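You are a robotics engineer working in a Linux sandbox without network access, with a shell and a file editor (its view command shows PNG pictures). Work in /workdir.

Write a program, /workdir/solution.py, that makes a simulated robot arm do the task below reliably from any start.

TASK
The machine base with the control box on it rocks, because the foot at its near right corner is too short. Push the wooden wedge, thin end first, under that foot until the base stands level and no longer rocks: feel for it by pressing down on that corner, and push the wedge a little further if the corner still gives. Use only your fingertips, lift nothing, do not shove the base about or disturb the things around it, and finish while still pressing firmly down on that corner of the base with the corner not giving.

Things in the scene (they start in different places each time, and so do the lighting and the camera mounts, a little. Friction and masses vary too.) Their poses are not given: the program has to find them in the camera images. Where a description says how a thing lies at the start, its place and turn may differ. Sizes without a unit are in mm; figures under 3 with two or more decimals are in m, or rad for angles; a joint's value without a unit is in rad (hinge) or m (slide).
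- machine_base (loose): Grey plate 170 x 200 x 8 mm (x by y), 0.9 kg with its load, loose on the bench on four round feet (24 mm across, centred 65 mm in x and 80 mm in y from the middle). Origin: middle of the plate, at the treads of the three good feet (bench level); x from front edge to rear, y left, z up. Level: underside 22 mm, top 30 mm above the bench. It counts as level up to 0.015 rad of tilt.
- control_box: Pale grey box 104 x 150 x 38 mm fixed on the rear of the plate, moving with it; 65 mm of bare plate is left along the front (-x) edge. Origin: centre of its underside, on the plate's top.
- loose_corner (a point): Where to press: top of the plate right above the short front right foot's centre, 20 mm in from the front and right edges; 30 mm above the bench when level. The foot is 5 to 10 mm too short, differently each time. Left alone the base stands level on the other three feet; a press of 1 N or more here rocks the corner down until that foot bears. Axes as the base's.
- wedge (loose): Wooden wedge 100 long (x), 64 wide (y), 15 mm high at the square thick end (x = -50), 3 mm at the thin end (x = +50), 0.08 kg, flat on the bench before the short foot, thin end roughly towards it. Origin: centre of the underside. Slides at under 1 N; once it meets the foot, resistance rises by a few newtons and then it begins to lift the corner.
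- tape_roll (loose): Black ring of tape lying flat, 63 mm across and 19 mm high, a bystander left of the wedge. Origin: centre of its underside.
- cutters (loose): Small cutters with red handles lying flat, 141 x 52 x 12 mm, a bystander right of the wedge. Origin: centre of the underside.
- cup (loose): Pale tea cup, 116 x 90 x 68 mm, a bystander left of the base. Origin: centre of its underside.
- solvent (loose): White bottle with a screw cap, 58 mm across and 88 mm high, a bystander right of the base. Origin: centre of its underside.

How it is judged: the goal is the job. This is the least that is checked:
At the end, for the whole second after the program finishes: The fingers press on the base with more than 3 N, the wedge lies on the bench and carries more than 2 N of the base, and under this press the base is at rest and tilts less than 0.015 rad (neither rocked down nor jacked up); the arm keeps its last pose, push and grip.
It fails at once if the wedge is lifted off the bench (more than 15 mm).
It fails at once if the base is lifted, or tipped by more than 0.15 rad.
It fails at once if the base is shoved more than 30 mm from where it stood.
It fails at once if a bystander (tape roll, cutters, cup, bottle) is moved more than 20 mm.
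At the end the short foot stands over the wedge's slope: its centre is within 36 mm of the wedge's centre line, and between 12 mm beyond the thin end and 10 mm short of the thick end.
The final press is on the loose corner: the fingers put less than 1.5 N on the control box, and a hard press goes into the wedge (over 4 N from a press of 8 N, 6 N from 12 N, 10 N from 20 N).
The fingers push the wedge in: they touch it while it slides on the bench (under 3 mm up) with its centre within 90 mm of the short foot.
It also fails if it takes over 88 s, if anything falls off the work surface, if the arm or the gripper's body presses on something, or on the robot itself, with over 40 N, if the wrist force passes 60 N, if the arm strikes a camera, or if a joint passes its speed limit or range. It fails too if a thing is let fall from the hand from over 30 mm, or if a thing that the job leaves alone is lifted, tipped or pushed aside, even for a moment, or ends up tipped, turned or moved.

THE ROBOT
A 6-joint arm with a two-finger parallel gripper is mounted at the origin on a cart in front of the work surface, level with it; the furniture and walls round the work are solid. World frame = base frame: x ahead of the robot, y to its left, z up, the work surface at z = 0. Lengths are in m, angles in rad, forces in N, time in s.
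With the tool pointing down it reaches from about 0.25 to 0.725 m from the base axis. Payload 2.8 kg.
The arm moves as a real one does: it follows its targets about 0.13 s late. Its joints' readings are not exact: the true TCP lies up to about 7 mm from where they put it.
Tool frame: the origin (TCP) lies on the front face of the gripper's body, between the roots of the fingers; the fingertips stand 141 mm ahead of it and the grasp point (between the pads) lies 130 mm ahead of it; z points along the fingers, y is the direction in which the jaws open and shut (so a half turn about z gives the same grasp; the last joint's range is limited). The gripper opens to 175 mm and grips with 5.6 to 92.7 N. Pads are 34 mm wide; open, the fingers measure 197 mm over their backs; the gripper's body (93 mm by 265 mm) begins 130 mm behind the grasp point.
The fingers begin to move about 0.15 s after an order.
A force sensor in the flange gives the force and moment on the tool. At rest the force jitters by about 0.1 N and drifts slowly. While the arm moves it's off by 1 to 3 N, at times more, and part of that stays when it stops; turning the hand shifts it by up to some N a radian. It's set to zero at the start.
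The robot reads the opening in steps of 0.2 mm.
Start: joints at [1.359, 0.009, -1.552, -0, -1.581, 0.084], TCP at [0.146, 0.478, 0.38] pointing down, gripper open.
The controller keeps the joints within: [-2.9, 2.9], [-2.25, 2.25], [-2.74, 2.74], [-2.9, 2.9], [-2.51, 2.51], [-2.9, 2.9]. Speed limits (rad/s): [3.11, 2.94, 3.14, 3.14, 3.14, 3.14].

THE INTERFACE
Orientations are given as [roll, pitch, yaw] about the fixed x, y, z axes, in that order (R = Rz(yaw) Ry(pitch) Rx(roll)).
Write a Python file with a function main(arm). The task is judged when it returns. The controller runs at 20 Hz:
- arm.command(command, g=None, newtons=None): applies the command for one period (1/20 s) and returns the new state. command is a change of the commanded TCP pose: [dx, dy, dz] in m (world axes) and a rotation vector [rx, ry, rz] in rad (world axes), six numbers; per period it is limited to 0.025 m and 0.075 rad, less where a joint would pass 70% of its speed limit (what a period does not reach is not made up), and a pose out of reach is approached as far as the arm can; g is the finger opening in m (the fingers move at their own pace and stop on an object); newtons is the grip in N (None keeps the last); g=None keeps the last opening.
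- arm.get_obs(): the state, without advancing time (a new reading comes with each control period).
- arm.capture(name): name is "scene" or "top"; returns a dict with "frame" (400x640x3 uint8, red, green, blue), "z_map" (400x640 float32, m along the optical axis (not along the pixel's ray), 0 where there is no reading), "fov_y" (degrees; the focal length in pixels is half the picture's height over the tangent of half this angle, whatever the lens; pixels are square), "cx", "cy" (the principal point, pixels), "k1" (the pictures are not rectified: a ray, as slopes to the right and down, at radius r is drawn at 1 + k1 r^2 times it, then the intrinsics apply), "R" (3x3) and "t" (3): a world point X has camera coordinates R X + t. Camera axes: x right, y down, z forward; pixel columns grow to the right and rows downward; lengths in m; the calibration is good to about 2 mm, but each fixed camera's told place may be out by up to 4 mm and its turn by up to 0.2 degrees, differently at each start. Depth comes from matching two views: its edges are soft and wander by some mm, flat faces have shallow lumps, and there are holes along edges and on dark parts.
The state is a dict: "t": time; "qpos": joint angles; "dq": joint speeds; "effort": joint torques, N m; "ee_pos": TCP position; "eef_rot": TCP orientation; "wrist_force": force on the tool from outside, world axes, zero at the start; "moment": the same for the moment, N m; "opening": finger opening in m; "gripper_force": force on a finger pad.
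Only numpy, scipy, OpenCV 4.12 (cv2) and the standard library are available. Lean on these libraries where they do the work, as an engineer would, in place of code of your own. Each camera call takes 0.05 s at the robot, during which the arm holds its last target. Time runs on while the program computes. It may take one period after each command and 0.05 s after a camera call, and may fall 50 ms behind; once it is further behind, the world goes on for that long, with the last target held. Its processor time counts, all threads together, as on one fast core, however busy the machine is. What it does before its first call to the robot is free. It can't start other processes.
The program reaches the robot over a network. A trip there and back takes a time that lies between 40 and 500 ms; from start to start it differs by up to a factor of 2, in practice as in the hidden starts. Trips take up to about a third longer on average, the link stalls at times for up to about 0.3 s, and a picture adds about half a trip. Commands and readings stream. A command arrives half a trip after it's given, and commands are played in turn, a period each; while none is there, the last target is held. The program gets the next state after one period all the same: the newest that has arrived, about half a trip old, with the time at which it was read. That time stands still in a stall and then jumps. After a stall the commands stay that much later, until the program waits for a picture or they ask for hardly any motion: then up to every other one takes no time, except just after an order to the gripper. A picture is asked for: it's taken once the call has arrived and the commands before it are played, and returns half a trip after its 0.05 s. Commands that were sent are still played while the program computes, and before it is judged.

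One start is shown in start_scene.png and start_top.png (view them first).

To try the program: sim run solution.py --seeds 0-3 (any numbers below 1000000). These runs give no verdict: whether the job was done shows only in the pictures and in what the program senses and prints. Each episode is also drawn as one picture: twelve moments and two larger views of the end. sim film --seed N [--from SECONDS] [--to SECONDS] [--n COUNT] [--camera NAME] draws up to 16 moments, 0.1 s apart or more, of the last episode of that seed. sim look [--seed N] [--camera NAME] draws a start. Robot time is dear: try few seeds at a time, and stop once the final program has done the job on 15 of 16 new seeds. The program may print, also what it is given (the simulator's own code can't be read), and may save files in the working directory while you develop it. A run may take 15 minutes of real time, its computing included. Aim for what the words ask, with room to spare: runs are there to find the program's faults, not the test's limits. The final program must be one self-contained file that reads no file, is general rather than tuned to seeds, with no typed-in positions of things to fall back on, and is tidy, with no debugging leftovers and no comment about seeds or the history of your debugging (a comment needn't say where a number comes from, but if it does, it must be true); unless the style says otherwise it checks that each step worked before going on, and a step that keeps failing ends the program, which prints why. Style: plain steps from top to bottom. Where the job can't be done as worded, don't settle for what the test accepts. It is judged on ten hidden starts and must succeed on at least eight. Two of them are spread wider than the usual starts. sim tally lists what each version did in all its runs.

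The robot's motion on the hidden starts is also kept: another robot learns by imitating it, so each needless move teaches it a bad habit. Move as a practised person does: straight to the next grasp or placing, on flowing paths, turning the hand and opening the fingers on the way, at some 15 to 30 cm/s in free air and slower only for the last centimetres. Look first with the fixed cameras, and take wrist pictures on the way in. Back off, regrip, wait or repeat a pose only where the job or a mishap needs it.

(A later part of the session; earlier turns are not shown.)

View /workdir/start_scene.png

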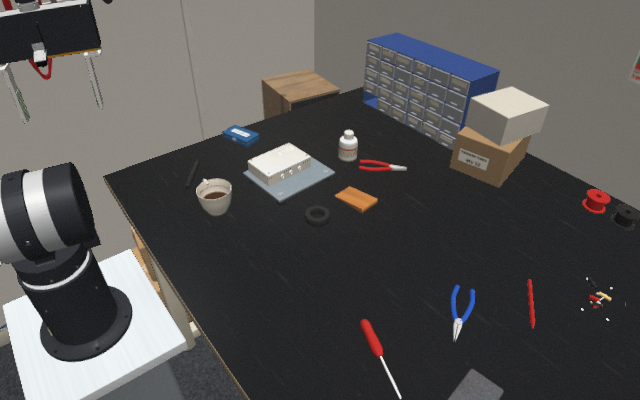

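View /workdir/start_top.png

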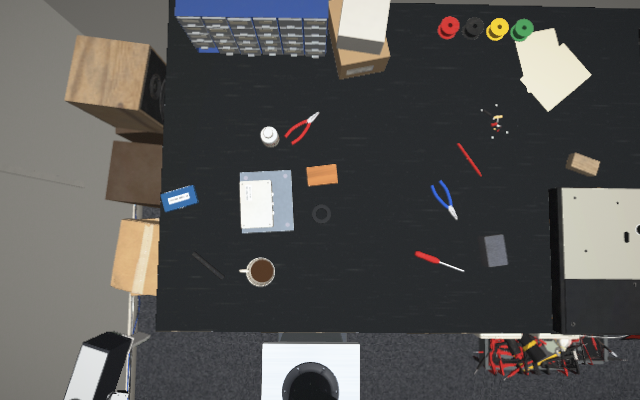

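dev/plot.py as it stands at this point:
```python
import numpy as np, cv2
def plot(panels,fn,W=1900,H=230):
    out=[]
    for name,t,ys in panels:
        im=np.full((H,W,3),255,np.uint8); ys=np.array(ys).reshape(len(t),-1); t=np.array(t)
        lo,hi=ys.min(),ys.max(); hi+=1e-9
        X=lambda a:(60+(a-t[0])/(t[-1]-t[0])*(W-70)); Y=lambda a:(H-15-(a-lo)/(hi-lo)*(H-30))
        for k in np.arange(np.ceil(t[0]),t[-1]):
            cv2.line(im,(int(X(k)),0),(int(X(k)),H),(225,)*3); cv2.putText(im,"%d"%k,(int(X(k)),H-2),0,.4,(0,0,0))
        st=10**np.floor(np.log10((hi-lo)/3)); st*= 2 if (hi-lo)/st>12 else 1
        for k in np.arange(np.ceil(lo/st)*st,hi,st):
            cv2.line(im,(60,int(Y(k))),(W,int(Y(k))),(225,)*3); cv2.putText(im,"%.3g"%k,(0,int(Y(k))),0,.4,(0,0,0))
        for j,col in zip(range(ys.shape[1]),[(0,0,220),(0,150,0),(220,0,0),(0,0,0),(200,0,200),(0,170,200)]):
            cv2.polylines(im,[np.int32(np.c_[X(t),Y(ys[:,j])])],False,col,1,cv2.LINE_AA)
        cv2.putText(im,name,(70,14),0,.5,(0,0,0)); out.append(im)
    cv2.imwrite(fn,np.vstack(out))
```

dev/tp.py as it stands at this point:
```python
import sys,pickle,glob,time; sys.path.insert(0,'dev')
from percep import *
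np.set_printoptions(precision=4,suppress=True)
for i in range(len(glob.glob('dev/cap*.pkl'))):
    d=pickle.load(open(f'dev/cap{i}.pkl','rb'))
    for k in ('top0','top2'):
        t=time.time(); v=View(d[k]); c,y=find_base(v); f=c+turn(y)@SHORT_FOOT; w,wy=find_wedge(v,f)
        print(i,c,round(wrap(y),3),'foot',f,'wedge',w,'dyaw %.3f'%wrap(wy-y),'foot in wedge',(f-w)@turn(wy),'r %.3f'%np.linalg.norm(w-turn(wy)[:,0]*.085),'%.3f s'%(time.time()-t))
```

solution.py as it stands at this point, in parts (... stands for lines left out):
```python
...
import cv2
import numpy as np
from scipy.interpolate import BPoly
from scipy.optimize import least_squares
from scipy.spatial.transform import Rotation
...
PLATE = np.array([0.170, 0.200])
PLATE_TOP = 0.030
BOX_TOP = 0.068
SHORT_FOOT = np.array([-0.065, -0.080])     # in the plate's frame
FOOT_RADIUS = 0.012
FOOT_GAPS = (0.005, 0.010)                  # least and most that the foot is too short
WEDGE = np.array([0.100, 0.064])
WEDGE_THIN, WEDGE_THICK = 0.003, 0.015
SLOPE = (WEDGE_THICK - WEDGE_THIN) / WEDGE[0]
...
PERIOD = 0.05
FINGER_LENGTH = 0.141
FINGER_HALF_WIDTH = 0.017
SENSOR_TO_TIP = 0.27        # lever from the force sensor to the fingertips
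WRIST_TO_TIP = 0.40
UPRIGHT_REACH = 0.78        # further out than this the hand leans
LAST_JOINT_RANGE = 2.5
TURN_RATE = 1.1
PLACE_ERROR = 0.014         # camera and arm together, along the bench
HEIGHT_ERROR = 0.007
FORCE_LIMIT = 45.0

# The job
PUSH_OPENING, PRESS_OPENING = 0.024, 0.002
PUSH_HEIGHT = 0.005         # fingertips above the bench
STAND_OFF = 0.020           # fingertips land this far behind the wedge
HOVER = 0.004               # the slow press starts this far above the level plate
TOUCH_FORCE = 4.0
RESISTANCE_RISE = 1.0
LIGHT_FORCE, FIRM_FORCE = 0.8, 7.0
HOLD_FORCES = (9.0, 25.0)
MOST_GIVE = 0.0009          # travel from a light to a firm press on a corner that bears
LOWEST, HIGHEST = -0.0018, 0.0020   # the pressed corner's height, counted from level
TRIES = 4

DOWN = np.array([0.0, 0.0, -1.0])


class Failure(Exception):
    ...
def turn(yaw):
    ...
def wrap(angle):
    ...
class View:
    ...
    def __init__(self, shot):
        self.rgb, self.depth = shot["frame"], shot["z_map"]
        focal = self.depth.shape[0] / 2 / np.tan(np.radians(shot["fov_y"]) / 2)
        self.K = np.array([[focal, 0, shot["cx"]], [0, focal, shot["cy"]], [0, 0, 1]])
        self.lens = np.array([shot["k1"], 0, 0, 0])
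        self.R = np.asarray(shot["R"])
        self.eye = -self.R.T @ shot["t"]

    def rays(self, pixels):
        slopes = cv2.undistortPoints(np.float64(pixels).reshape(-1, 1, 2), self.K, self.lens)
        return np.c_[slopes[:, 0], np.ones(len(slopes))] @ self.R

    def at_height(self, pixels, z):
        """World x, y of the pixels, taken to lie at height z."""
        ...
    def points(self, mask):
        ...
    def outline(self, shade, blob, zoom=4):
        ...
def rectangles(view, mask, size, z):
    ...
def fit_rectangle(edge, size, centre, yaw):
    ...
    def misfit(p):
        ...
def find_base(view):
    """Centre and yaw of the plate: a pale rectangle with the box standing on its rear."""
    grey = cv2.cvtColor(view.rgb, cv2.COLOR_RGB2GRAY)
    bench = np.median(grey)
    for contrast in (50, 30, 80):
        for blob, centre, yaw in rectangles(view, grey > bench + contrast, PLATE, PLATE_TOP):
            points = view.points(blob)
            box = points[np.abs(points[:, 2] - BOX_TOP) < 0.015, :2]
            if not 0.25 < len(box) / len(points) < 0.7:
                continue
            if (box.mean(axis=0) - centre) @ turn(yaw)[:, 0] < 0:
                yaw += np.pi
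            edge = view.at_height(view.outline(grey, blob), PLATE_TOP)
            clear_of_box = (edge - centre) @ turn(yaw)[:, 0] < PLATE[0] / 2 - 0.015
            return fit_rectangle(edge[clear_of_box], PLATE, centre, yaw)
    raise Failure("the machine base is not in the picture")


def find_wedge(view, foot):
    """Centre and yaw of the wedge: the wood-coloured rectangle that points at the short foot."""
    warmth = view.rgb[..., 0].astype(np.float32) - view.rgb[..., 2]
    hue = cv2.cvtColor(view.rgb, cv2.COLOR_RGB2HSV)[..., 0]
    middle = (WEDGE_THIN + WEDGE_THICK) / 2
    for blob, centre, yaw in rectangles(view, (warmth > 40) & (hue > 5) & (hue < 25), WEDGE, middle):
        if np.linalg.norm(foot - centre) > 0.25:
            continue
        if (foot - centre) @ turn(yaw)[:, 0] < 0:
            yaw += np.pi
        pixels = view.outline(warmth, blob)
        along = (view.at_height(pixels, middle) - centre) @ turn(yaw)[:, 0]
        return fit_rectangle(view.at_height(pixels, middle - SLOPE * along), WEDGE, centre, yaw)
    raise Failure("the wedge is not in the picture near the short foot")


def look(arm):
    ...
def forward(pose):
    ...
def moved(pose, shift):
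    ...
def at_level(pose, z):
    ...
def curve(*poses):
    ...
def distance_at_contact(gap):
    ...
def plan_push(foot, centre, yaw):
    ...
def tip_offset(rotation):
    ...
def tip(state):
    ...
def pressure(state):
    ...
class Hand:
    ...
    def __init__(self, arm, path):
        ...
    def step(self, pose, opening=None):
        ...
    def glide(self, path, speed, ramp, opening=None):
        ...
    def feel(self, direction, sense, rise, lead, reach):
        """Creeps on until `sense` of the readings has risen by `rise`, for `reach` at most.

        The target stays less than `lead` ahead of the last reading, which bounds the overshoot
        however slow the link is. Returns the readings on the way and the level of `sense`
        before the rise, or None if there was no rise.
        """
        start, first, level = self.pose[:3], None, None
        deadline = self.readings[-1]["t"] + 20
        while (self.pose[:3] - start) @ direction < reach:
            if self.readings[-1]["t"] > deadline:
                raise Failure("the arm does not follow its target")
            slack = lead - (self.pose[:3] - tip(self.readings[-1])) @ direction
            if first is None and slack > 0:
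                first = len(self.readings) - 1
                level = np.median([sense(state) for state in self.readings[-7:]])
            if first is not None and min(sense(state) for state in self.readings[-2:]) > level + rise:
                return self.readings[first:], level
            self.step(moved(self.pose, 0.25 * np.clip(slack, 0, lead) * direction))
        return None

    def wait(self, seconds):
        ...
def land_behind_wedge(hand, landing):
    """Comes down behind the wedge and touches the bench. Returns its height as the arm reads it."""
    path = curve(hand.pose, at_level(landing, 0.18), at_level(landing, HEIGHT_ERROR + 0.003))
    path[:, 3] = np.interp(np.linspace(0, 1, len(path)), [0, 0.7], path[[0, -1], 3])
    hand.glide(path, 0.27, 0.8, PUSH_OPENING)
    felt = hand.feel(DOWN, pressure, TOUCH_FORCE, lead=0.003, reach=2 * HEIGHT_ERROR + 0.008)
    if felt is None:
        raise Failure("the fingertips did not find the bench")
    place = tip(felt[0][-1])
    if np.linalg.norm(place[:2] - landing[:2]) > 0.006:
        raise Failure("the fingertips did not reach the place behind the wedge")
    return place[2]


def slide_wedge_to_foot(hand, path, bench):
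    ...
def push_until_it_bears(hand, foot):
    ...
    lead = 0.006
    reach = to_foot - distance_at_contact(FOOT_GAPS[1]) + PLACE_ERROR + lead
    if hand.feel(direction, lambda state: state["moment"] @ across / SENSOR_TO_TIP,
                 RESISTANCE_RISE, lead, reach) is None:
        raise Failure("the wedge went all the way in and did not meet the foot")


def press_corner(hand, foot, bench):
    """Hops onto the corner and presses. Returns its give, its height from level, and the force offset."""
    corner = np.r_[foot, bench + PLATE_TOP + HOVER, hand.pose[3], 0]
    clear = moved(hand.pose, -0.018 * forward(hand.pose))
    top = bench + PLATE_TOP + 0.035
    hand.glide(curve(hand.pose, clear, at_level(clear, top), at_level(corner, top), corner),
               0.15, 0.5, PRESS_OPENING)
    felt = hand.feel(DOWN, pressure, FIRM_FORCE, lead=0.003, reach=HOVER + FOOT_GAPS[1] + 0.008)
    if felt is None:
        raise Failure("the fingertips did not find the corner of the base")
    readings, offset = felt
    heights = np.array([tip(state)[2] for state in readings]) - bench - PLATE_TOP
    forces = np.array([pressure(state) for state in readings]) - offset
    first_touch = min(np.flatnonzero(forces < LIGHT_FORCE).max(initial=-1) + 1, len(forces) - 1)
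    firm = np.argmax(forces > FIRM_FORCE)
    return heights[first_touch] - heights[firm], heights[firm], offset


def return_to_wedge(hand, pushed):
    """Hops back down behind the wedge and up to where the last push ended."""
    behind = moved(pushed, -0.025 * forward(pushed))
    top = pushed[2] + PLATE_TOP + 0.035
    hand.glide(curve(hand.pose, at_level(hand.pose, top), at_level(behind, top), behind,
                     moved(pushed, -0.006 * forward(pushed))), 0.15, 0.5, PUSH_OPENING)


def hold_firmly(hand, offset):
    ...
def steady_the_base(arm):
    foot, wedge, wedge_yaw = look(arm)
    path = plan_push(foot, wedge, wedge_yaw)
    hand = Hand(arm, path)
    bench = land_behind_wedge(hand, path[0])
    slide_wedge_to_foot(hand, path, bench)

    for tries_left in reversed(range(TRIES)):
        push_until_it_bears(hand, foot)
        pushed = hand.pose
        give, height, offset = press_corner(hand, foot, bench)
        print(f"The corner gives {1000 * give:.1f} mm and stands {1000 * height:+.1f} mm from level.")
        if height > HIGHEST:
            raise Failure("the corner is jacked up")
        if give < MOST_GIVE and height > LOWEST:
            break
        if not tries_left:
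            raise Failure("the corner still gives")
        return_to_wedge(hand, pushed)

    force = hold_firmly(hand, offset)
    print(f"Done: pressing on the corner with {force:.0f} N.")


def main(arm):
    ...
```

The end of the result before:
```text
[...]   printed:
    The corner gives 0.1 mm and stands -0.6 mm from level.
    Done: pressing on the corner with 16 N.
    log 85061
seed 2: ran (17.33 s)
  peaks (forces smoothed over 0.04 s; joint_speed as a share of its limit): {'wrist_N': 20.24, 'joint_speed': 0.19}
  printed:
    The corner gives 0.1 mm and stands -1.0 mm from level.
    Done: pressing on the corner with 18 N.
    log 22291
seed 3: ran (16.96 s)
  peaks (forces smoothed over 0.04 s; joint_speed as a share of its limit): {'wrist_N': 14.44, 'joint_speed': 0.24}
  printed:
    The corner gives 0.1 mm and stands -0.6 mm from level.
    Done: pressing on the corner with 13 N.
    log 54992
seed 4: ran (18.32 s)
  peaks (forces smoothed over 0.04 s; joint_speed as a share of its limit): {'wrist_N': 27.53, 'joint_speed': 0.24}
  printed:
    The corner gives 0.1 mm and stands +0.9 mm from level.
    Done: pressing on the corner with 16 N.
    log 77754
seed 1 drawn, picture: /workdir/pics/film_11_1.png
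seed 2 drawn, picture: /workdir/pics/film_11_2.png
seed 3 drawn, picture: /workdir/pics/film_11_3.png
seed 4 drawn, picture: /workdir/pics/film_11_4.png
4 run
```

```bash
cd /workdir; cat > dev/p3.py <<'E'
import pickle,sys; sys.path[:0]=['dev','.']
from plot import *
import solution as S
rows=[]
for n in sys.argv[1:]:
    L,info,caps,end=pickle.load(open(f'dev/log_{n}.pkl','rb'))
    f=info['look'][0]; d=S.forward(info['plan_push'][-1]); b=info['land_behind_wedge']
    A=lambda k:np.array([l[k] for l in L]); t=A('t'); B=np.c_[d,[-d[1],d[0],0],[0,0,1]]
    T=np.array([S.tip(l) for l in L]); k=info['land_behind_wedge_n']-15
    F=A('wrist_force');M=A('moment')
    tt=np.arange(len(L))*.05
    sp=np.linalg.norm(np.diff(A('cmd'),axis=0,prepend=A('cmd')[:1]),axis=1)*20
    plot([(n+' tip z, along/2, speed cm/s',tt,np.c_[np.minimum(T[:,2]-b,.06)*1e3,np.minimum(A('cmd')[:,2]-.141-b,.06)*1e3,np.clip((T-np.r_[f,0])@d,-.2,0)*250+50,sp*100]),('Fz, M/lever',tt,np.clip(np.c_[((M-M[k])@B)[:,:2]/.27,F[:,2]],-4,12))],'dev/v.png',H=240)
    rows.append(cv2.imread('dev/v.png'))
cv2.imwrite('dev/v.png',np.vstack(rows))
E
python3 dev/p3.py 85061 22291 54992 77754
```

View /workdir/dev/v.png

View /workdir/pics/film_11_4.png

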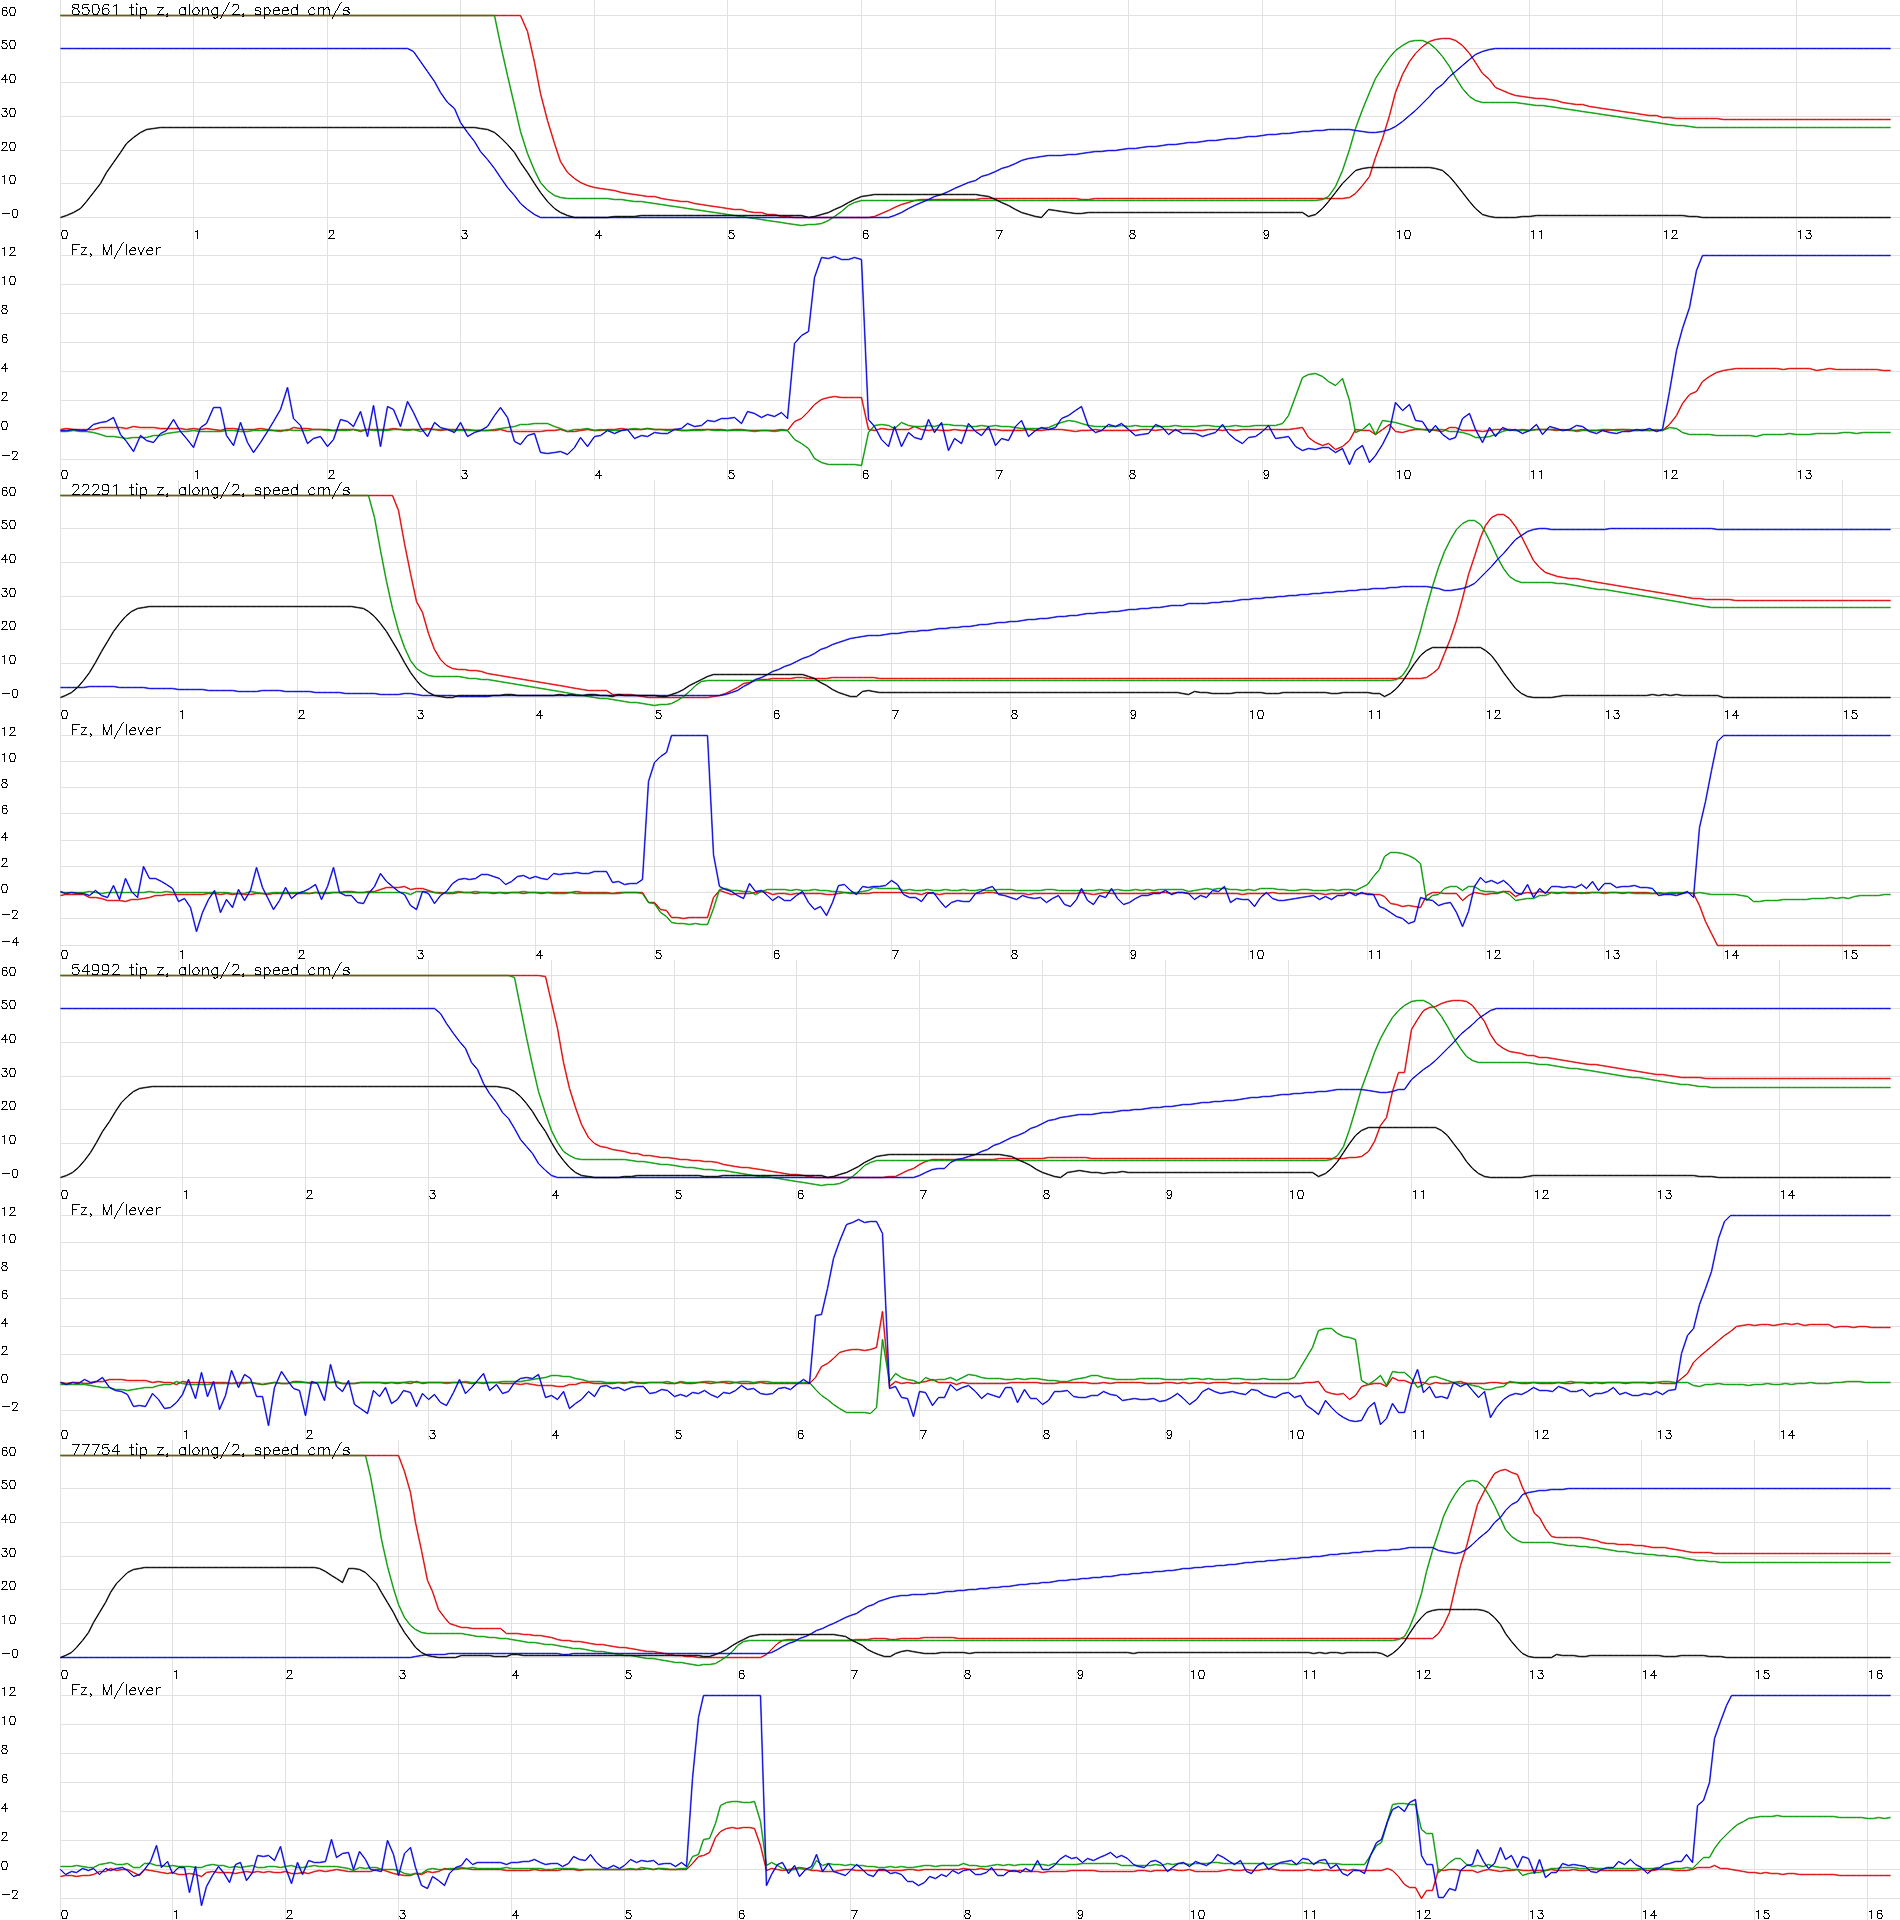

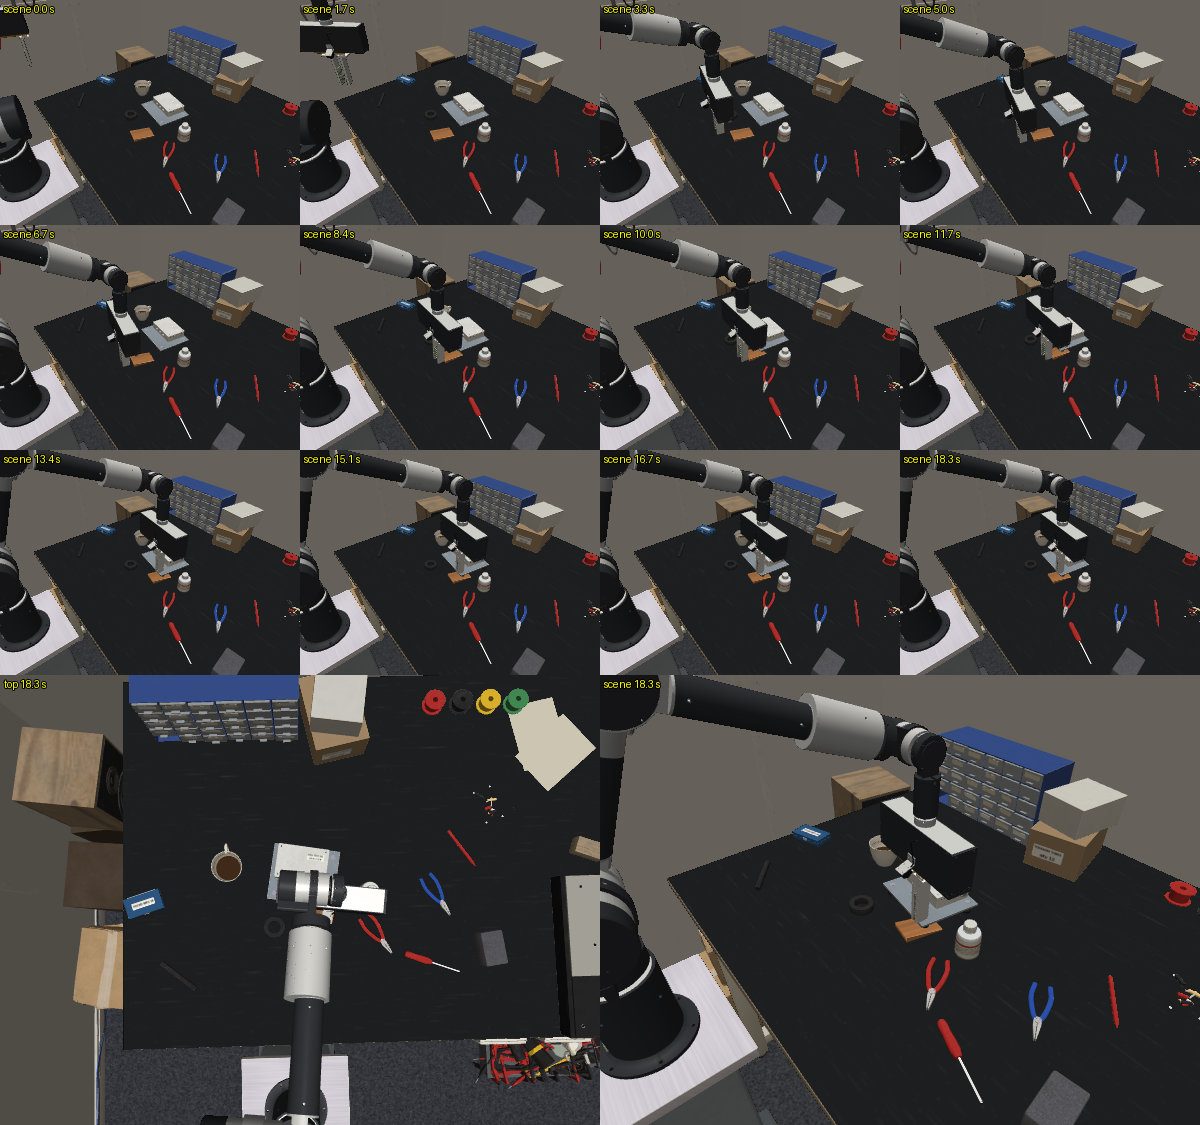

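```bash
cd /workdir; cat > dev/p4.py <<'E'
import pickle,sys; sys.path[:0]=['dev','.']
import numpy as np, cv2, solution as S
tiles=[]
for n in sys.argv[1:]:
    L,info,caps,end=pickle.load(open(f'dev/log_{n}.pkl','rb'))
    c,y=S.find_base(S.View(caps[0])); f,w,wy=info['look']; P=info['plan_push']; d=S.forward(P[-1])
    k=info['push_until_it_bears_n']; T=S.tip(L[k+2]); wc=T[:2]+d[:2]*.067
    sq=np.array([[1,1],[1,-1],[-1,-1],[-1,1]])/2
    plate=np.c_[c+(sq*S.PLATE)@S.turn(y).T,[.03]*4]; wed=np.c_[wc+(sq*S.WEDGE)@S.turn(P[-1,3]).T,[.003,.003,.015,.015]]
    print(n,'bench %.1f'%(info['land_behind_wedge']*1e3),'dr %.0f'%(1e3*(np.hypot(*f)-np.hypot(*P[0,:2]))),'r %.3f'%np.hypot(*P[0,:2]),'h %.1f'%(info['press_corner'][1]*1e3),'steer %.2f'%(P[-1,3]-P[0,3]),'foot in wedge',np.round((f-wc)@S.turn(P[-1,3])*1e3),'q6 %.2f'%max(abs(l['qpos'][5]) for l in L),'Fend %.1f'%(L[-1]['wrist_force'][2]-info['press_corner'][2]))
    for e in end:
        v=S.View(e); pr=lambda X:cv2.projectPoints(X,cv2.Rodrigues(v.R)[0],e['t'],v.K,v.lens)[0][:,0]
        u=pr(np.r_[f,.02][None])[0]; Z=4; o=np.round(u-60)
        im=cv2.warpAffine(e['frame'][...,::-1],np.array([[Z,0,-o[0]*Z],[0,Z,-o[1]*Z]],float),(480,480),flags=cv2.INTER_CUBIC)
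        for X,col in((plate,(0,255,0)),(wed,(255,255,0))): cv2.polylines(im,[np.int32((pr(X)-o)*Z)],True,col,1,cv2.LINE_AA)
        cv2.putText(im,n,(5,15),0,.5,(255,255,255)); tiles.append(im)
while len(tiles)%4: tiles.append(tiles[0]*0)
cv2.imwrite('dev/v.png',np.vstack([np.hstack(tiles[i:i+4]) for i in range(0,len(tiles),4)]))
E
python3 dev/p4.py 85061 22291 54992 77754
```

View /workdir/dev/v.png

```text
85061 bench 4.4 dr -82 r 0.692 h -0.6 steer 0.07 foot in wedge [29.  1.] q6 2.03 Fend 15.1
22291 bench 3.9 dr -147 r 0.595 h -1.0 steer 0.13 foot in wedge [2. 1.] q6 0.85 Fend 18.6
54992 bench 4.7 dr -65 r 0.742 h -0.6 steer 0.17 foot in wedge [30.  1.] q6 1.94 Fend 13.7
77754 bench 2.9 dr 197 r 0.421 h 0.9 steer 0.18 foot in wedge [5. 1.] q6 0.35 Fend 14.9
```

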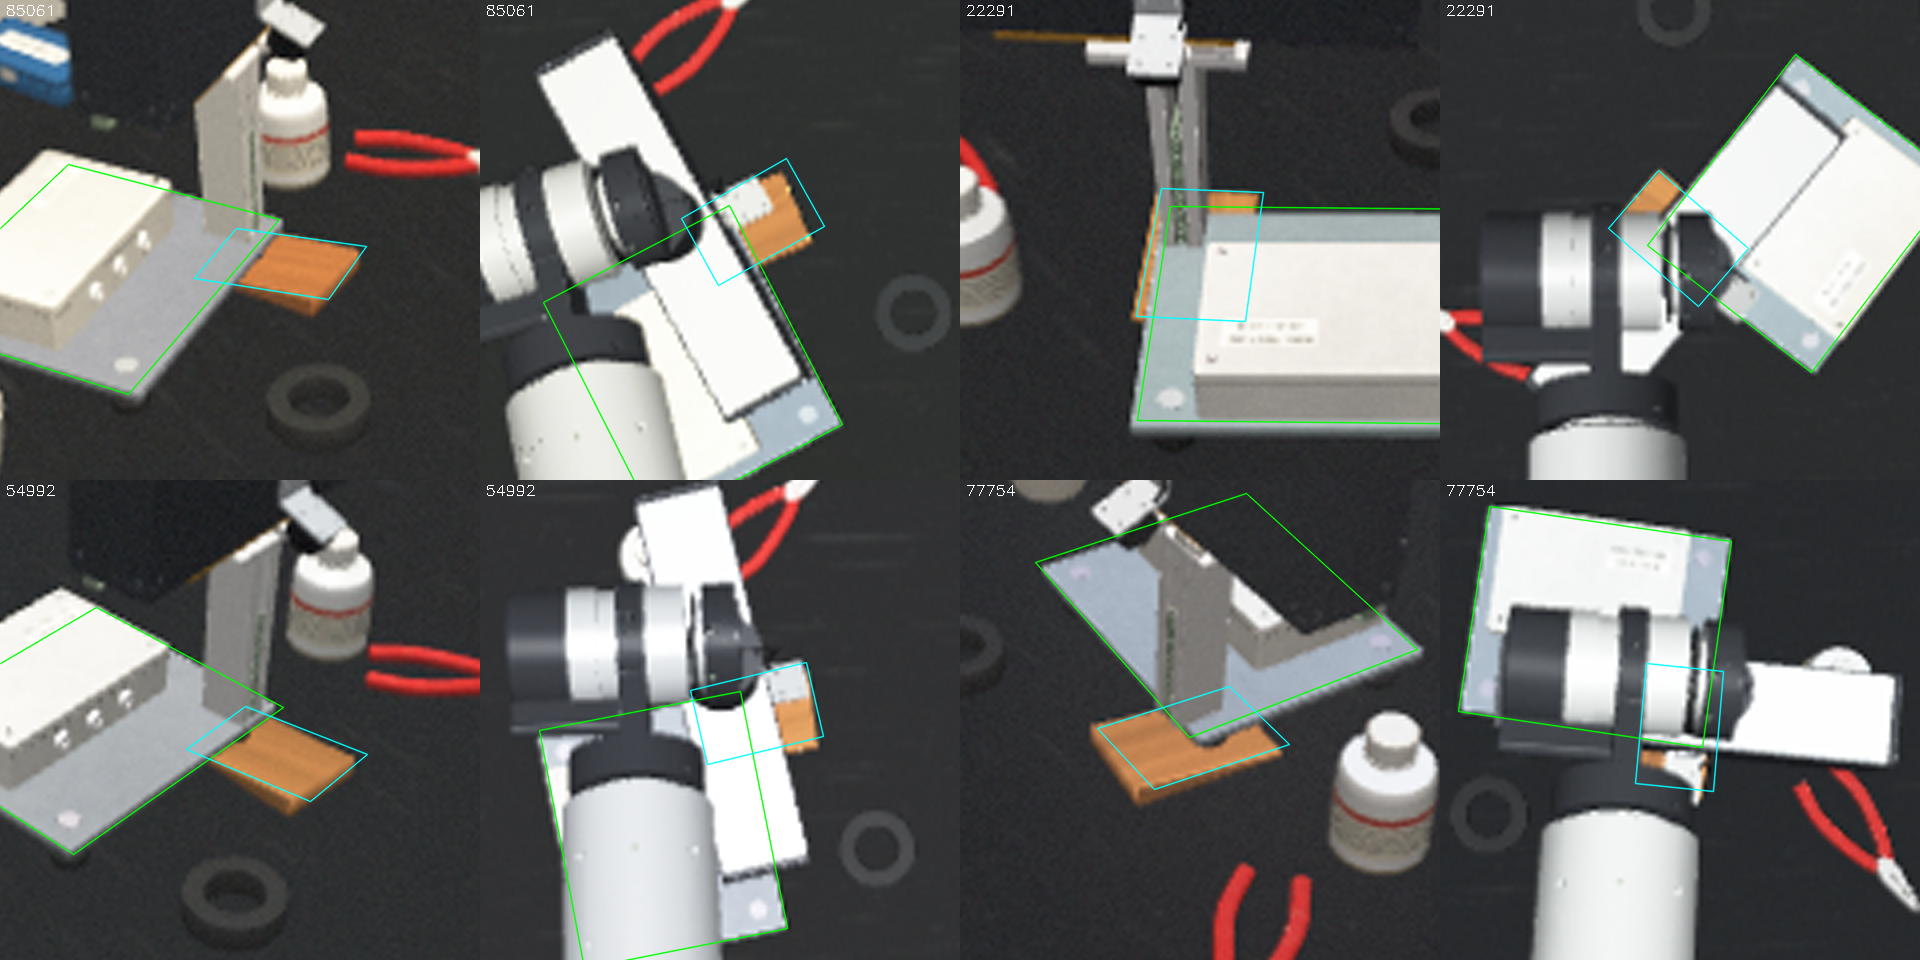

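```bash
cd /workdir; cat solution.py > dev/t2.py; cat >> dev/t2.py <<'E'
UPRIGHT_REACH=0.72
_p=push_until_it_bears; _n=[0]
def push_until_it_bears(hand,foot):
    _n[0]+=1
    if _n[0]>1: return _p(hand,foot)
    d=forward(hand.pose); stop=0.092 if np.hypot(*hand.pose[:2])>0.66 else (0.081 if d[0]>.8 else 0.087)
    hand.glide(np.array([hand.pose,moved(hand.pose,d*((foot-hand.pose[:2])@d[:2]-stop))]),.03,.3)
E
cat dev/logtail.py >> dev/t2.py; sim run dev/t2.py --seeds 0,2,4
```

```text
seed 0: ran (20.71 s)
  peaks (forces smoothed over 0.04 s; joint_speed as a share of its limit): {'wrist_N': 20.15, 'joint_speed': 0.24}
  printed:
    The corner gives 0.5 mm and stands -1.9 mm from level.
    The corner gives 0.2 mm and stands -1.1 mm from level.
    Done: pressing on the corner with 14 N.
    log 92235
seed 2: ran (21.39 s)
  peaks (forces smoothed over 0.04 s; joint_speed as a share of its limit): {'wrist_N': 27.34, 'joint_speed': 0.19}
  printed:
    The corner gives 2.0 mm and stands -2.6 mm from level.
    The corner gives 0.1 mm and stands -0.9 mm from level.
    Done: pressing on the corner with 20 N.
    log 22291
seed 4: ran (15.91 s)
  peaks (forces smoothed over 0.04 s; joint_speed as a share of its limit): {'wrist_N': 27.53, 'joint_speed': 0.24}
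  printed:
    The corner gives 0.8 mm and stands +0.1 mm from level.
    Done: pressing on the corner with 15 N.
    log 77754
seed 0 drawn, picture: /workdir/pics/film_14_0.png
seed 2 drawn, picture: /workdir/pics/film_14_2.png
seed 4 drawn, picture: /workdir/pics/film_14_4.png
3 run
```

```bash
cd /workdir; python3 dev/p3.py 92235 22291 77754; sim film --seed 0 --from 4 --to 19 --n 12
```

View /workdir/dev/v.png

```text
picture: /workdir/pics/part_0_0.png
```

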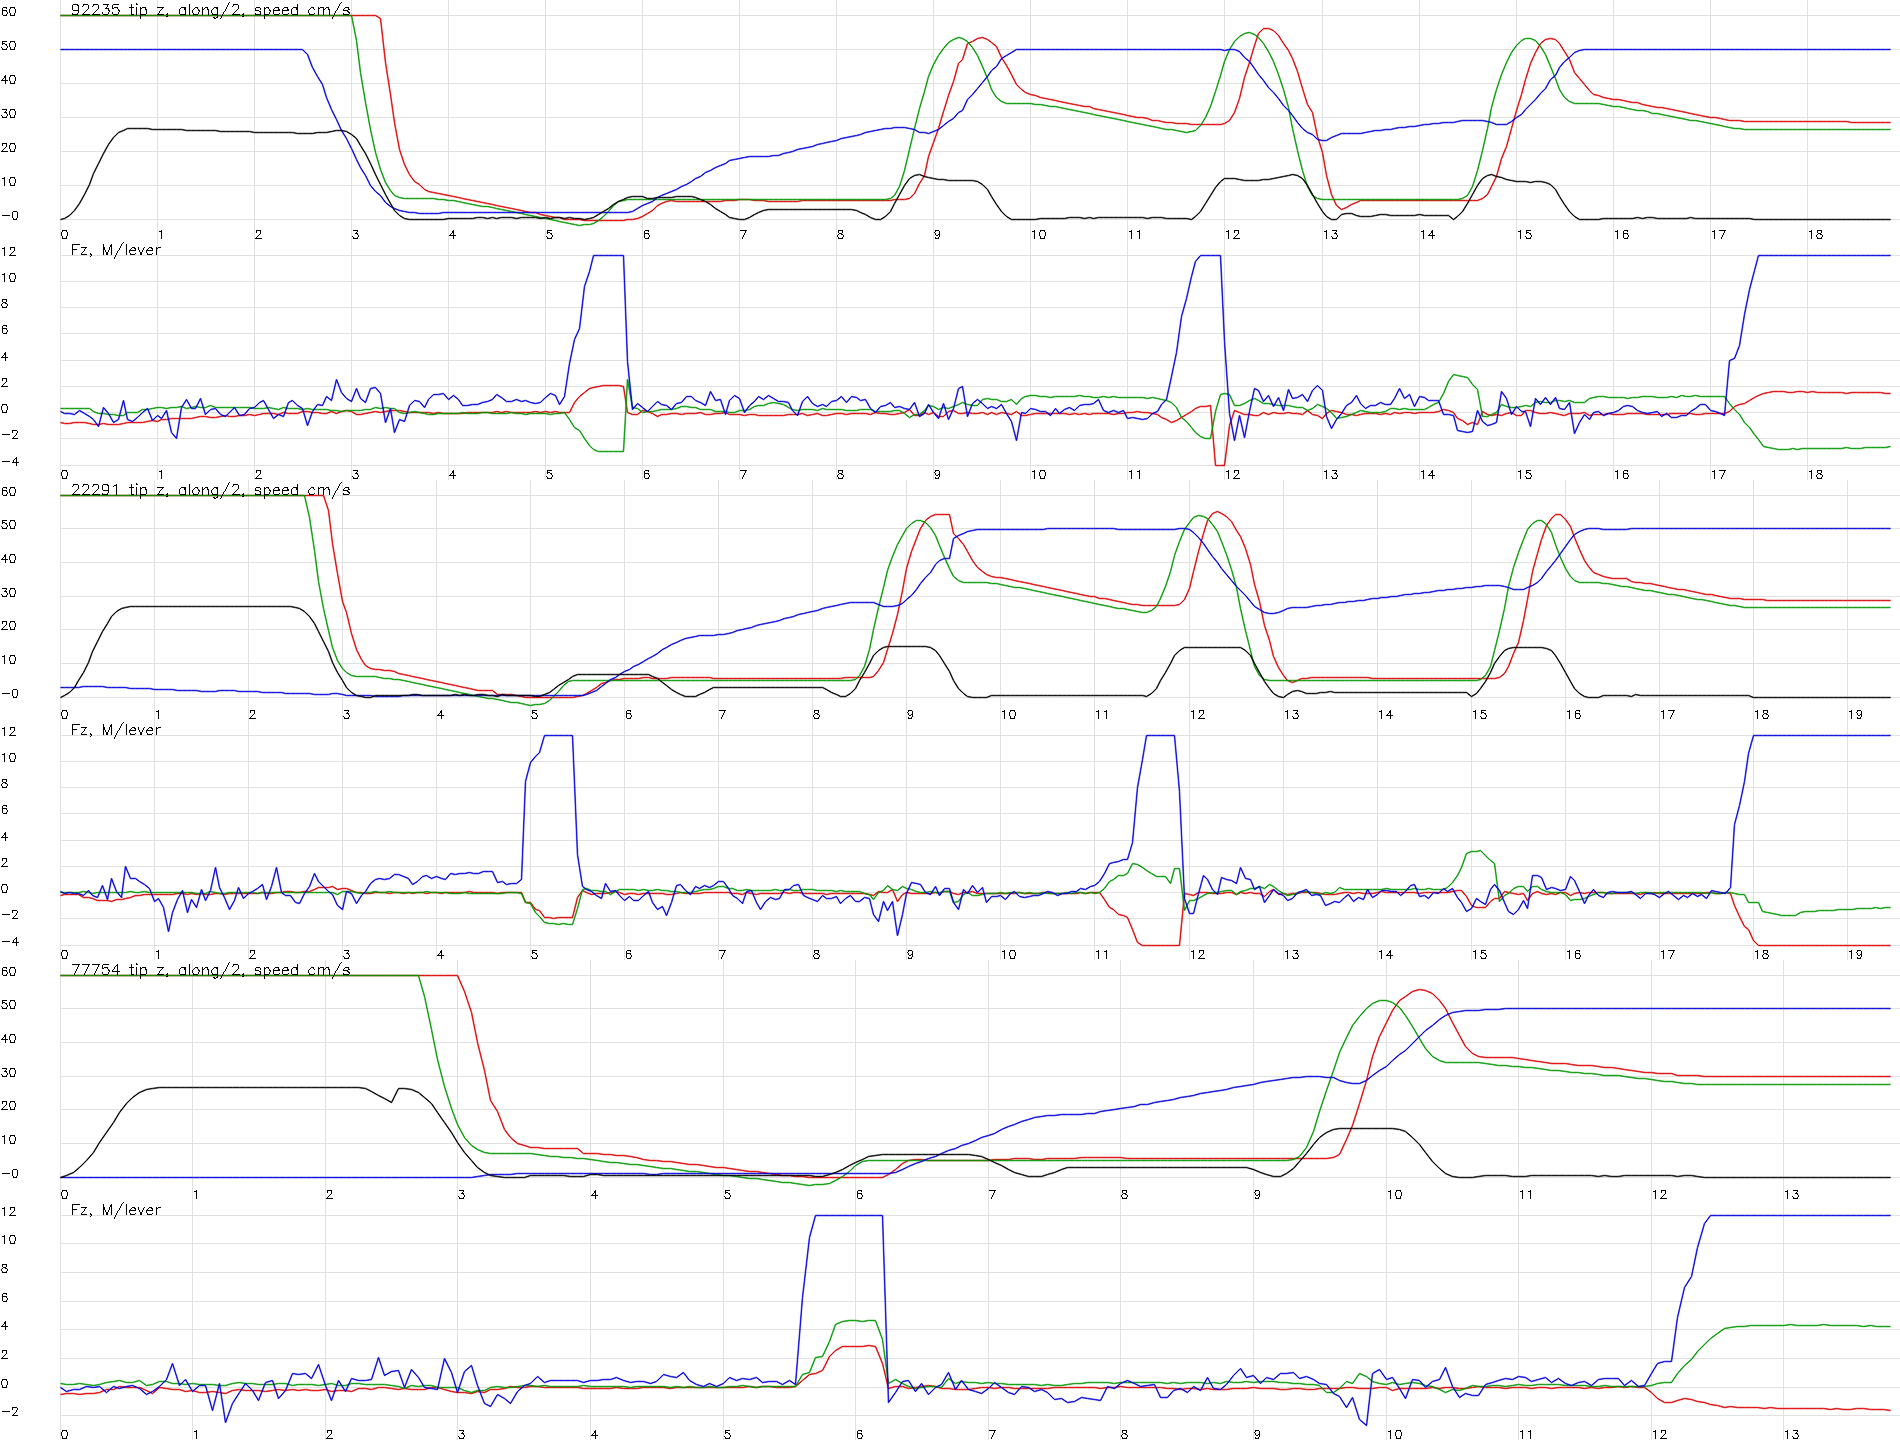

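```bash
cd /workdir; python3 - <<'E'
s=open('solution.py').read()
def rep(a,b):
    global s
    assert s.count(a)==1,a
    s=s.replace(a,b)
rep("TOUCH_FORCE = 4.0","TOUCH_FORCE = 5.5")
rep("LIGHT_FORCE, FIRM_FORCE = 0.8, 7.0","LIGHT_FORCE, FIRM_FORCE = 0.9, 7.0")
rep("MOST_GIVE = 0.0009 ","MOST_GIVE = 0.0006 ")
rep("LOWEST, HIGHEST = -0.0018, 0.0020","LOWEST, HIGHEST = -0.0020, 0.0020")
rep("""however slow the link is. Returns the readings on the way and the level of `sense`
        before the rise, or None if there was no rise.""","""however slow the link is. Returns the readings on the way, or None if there was no rise.""")
rep("return self.readings[first:], level","return self.readings[first:]")
rep("""    place = tip(felt[0][-1])""","""    place = tip(felt[-1])""")
rep("""    return place[2]
""","""    hand.step(at_level(hand.pose, place[2]))
    return place[2]
""")
a=s.index("    readings, offset = felt"); b=s.index("def return_to_wedge")
s=s[:a]+'''    give, height, offset = read_press(felt)
    return give, height - bench - PLATE_TOP, offset


'''+s[b:]
rep('''def press_corner(''','''def read_press(readings):
    """A press's travel from light to firm, its last height, and the force read shortly before it."""
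    heights = np.array([tip(state)[2] for state in readings])
    forces = np.array([pressure(state) for state in readings])
    shortly_before = np.argsort(np.abs(heights - heights[-1] - 0.002))[:7]
    offset = np.median(forces[shortly_before])
    light = min(np.flatnonzero(forces < offset + LIGHT_FORCE)[-1] + 1, len(forces) - 1)
    return heights[light] - heights[-1], heights[-1], offset


def press_corner(''')
rep('''    def rays(self''','''    def rays(self''')
rep('''        self.R = np.asarray(shot["R"])
        self.eye = -self.R.T @ shot["t"]
''','''        self.R = np.asarray(shot["R"])
        self.eye = -self.R.T @ shot["t"]
        self.grey = cv2.cvtColor(self.rgb, cv2.COLOR_RGB2GRAY)
        self.warmth = self.rgb[..., 0].astype(np.float32) - self.rgb[..., 2]
        hue, saturation, _ = cv2.split(cv2.cvtColor(self.rgb, cv2.COLOR_RGB2HSV))
        self.wooden = (self.warmth > 40) & (saturation > 80) & (hue > 5) & (hue < 25)
''')
rep('''    grey = cv2.cvtColor(view.rgb, cv2.COLOR_RGB2GRAY)
    bench = np.median(grey)
    for contrast in (50, 30, 80):
        for blob, centre, yaw in rectangles(view, grey > bench + contrast, PLATE, PLATE_TOP):
''','''    for contrast in (50, 30, 80):
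        pale = (view.grey > np.median(view.grey) + contrast) & ~view.wooden
        for blob, centre, yaw in rectangles(view, pale, PLATE, PLATE_TOP):
''')
rep("view.outline(grey, blob)","view.outline(view.grey, blob)")
rep('''    warmth = view.rgb[..., 0].astype(np.float32) - view.rgb[..., 2]
    hue = cv2.cvtColor(view.rgb, cv2.COLOR_RGB2HSV)[..., 0]
''','')
rep("(warmth > 40) & (hue > 5) & (hue < 25), WEDGE","view.wooden, WEDGE")
rep("view.outline(warmth, blob)","view.outline(view.warmth, blob)")
open('solution.py','w').write(s)
E
cat > dev/p5.py <<'E'
import pickle,sys,glob; sys.path[:0]=['.']
import numpy as np, solution as S
for fn in sorted(glob.glob('dev/log_*.pkl')):
    L,info,caps,end=pickle.load(open(fn,'rb')); o=[]
    for i in range(1,len(L)):
        if L[i]['tag']!=L[i-1]['tag'] and L[i-1]['tag'] in('land_behind_wedge','press_corner'):
            r=list({l['t']:l for l in L[i-40:i]}.values()); o.append('%s %.2f'%(L[i-1]['tag'][:5],S.read_press(r)[0]*1e3))
    v=S.View(caps[0]); c,y=S.find_base(v); f=c+S.turn(y)@S.SHORT_FOOT
    print(fn,o,np.round((f-info['look'][0])*1e3,2),np.round((S.find_wedge(v,f)[0]-info['look'][1])*1e3,2))
E
python3 dev/p5.py
```

```text
dev/log_22291.pkl ['land_ 0.01', 'press 1.55', 'press 0.18'] [0. 0.] [0. 0.]
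dev/log_54992.pkl ['land_ -0.00', 'press 0.17'] [0. 0.] [0. 0.]
dev/log_77754.pkl ['land_ 0.02', 'press 0.78'] [0. 0.] [0. 0.]
dev/log_85061.pkl ['land_ 0.01', 'press 0.18'] [0. 0.] [0. 0.]
dev/log_92235.pkl ['land_ 0.07', 'press 0.66', 'press 0.27'] [0. 0.] [0. 0.]
```

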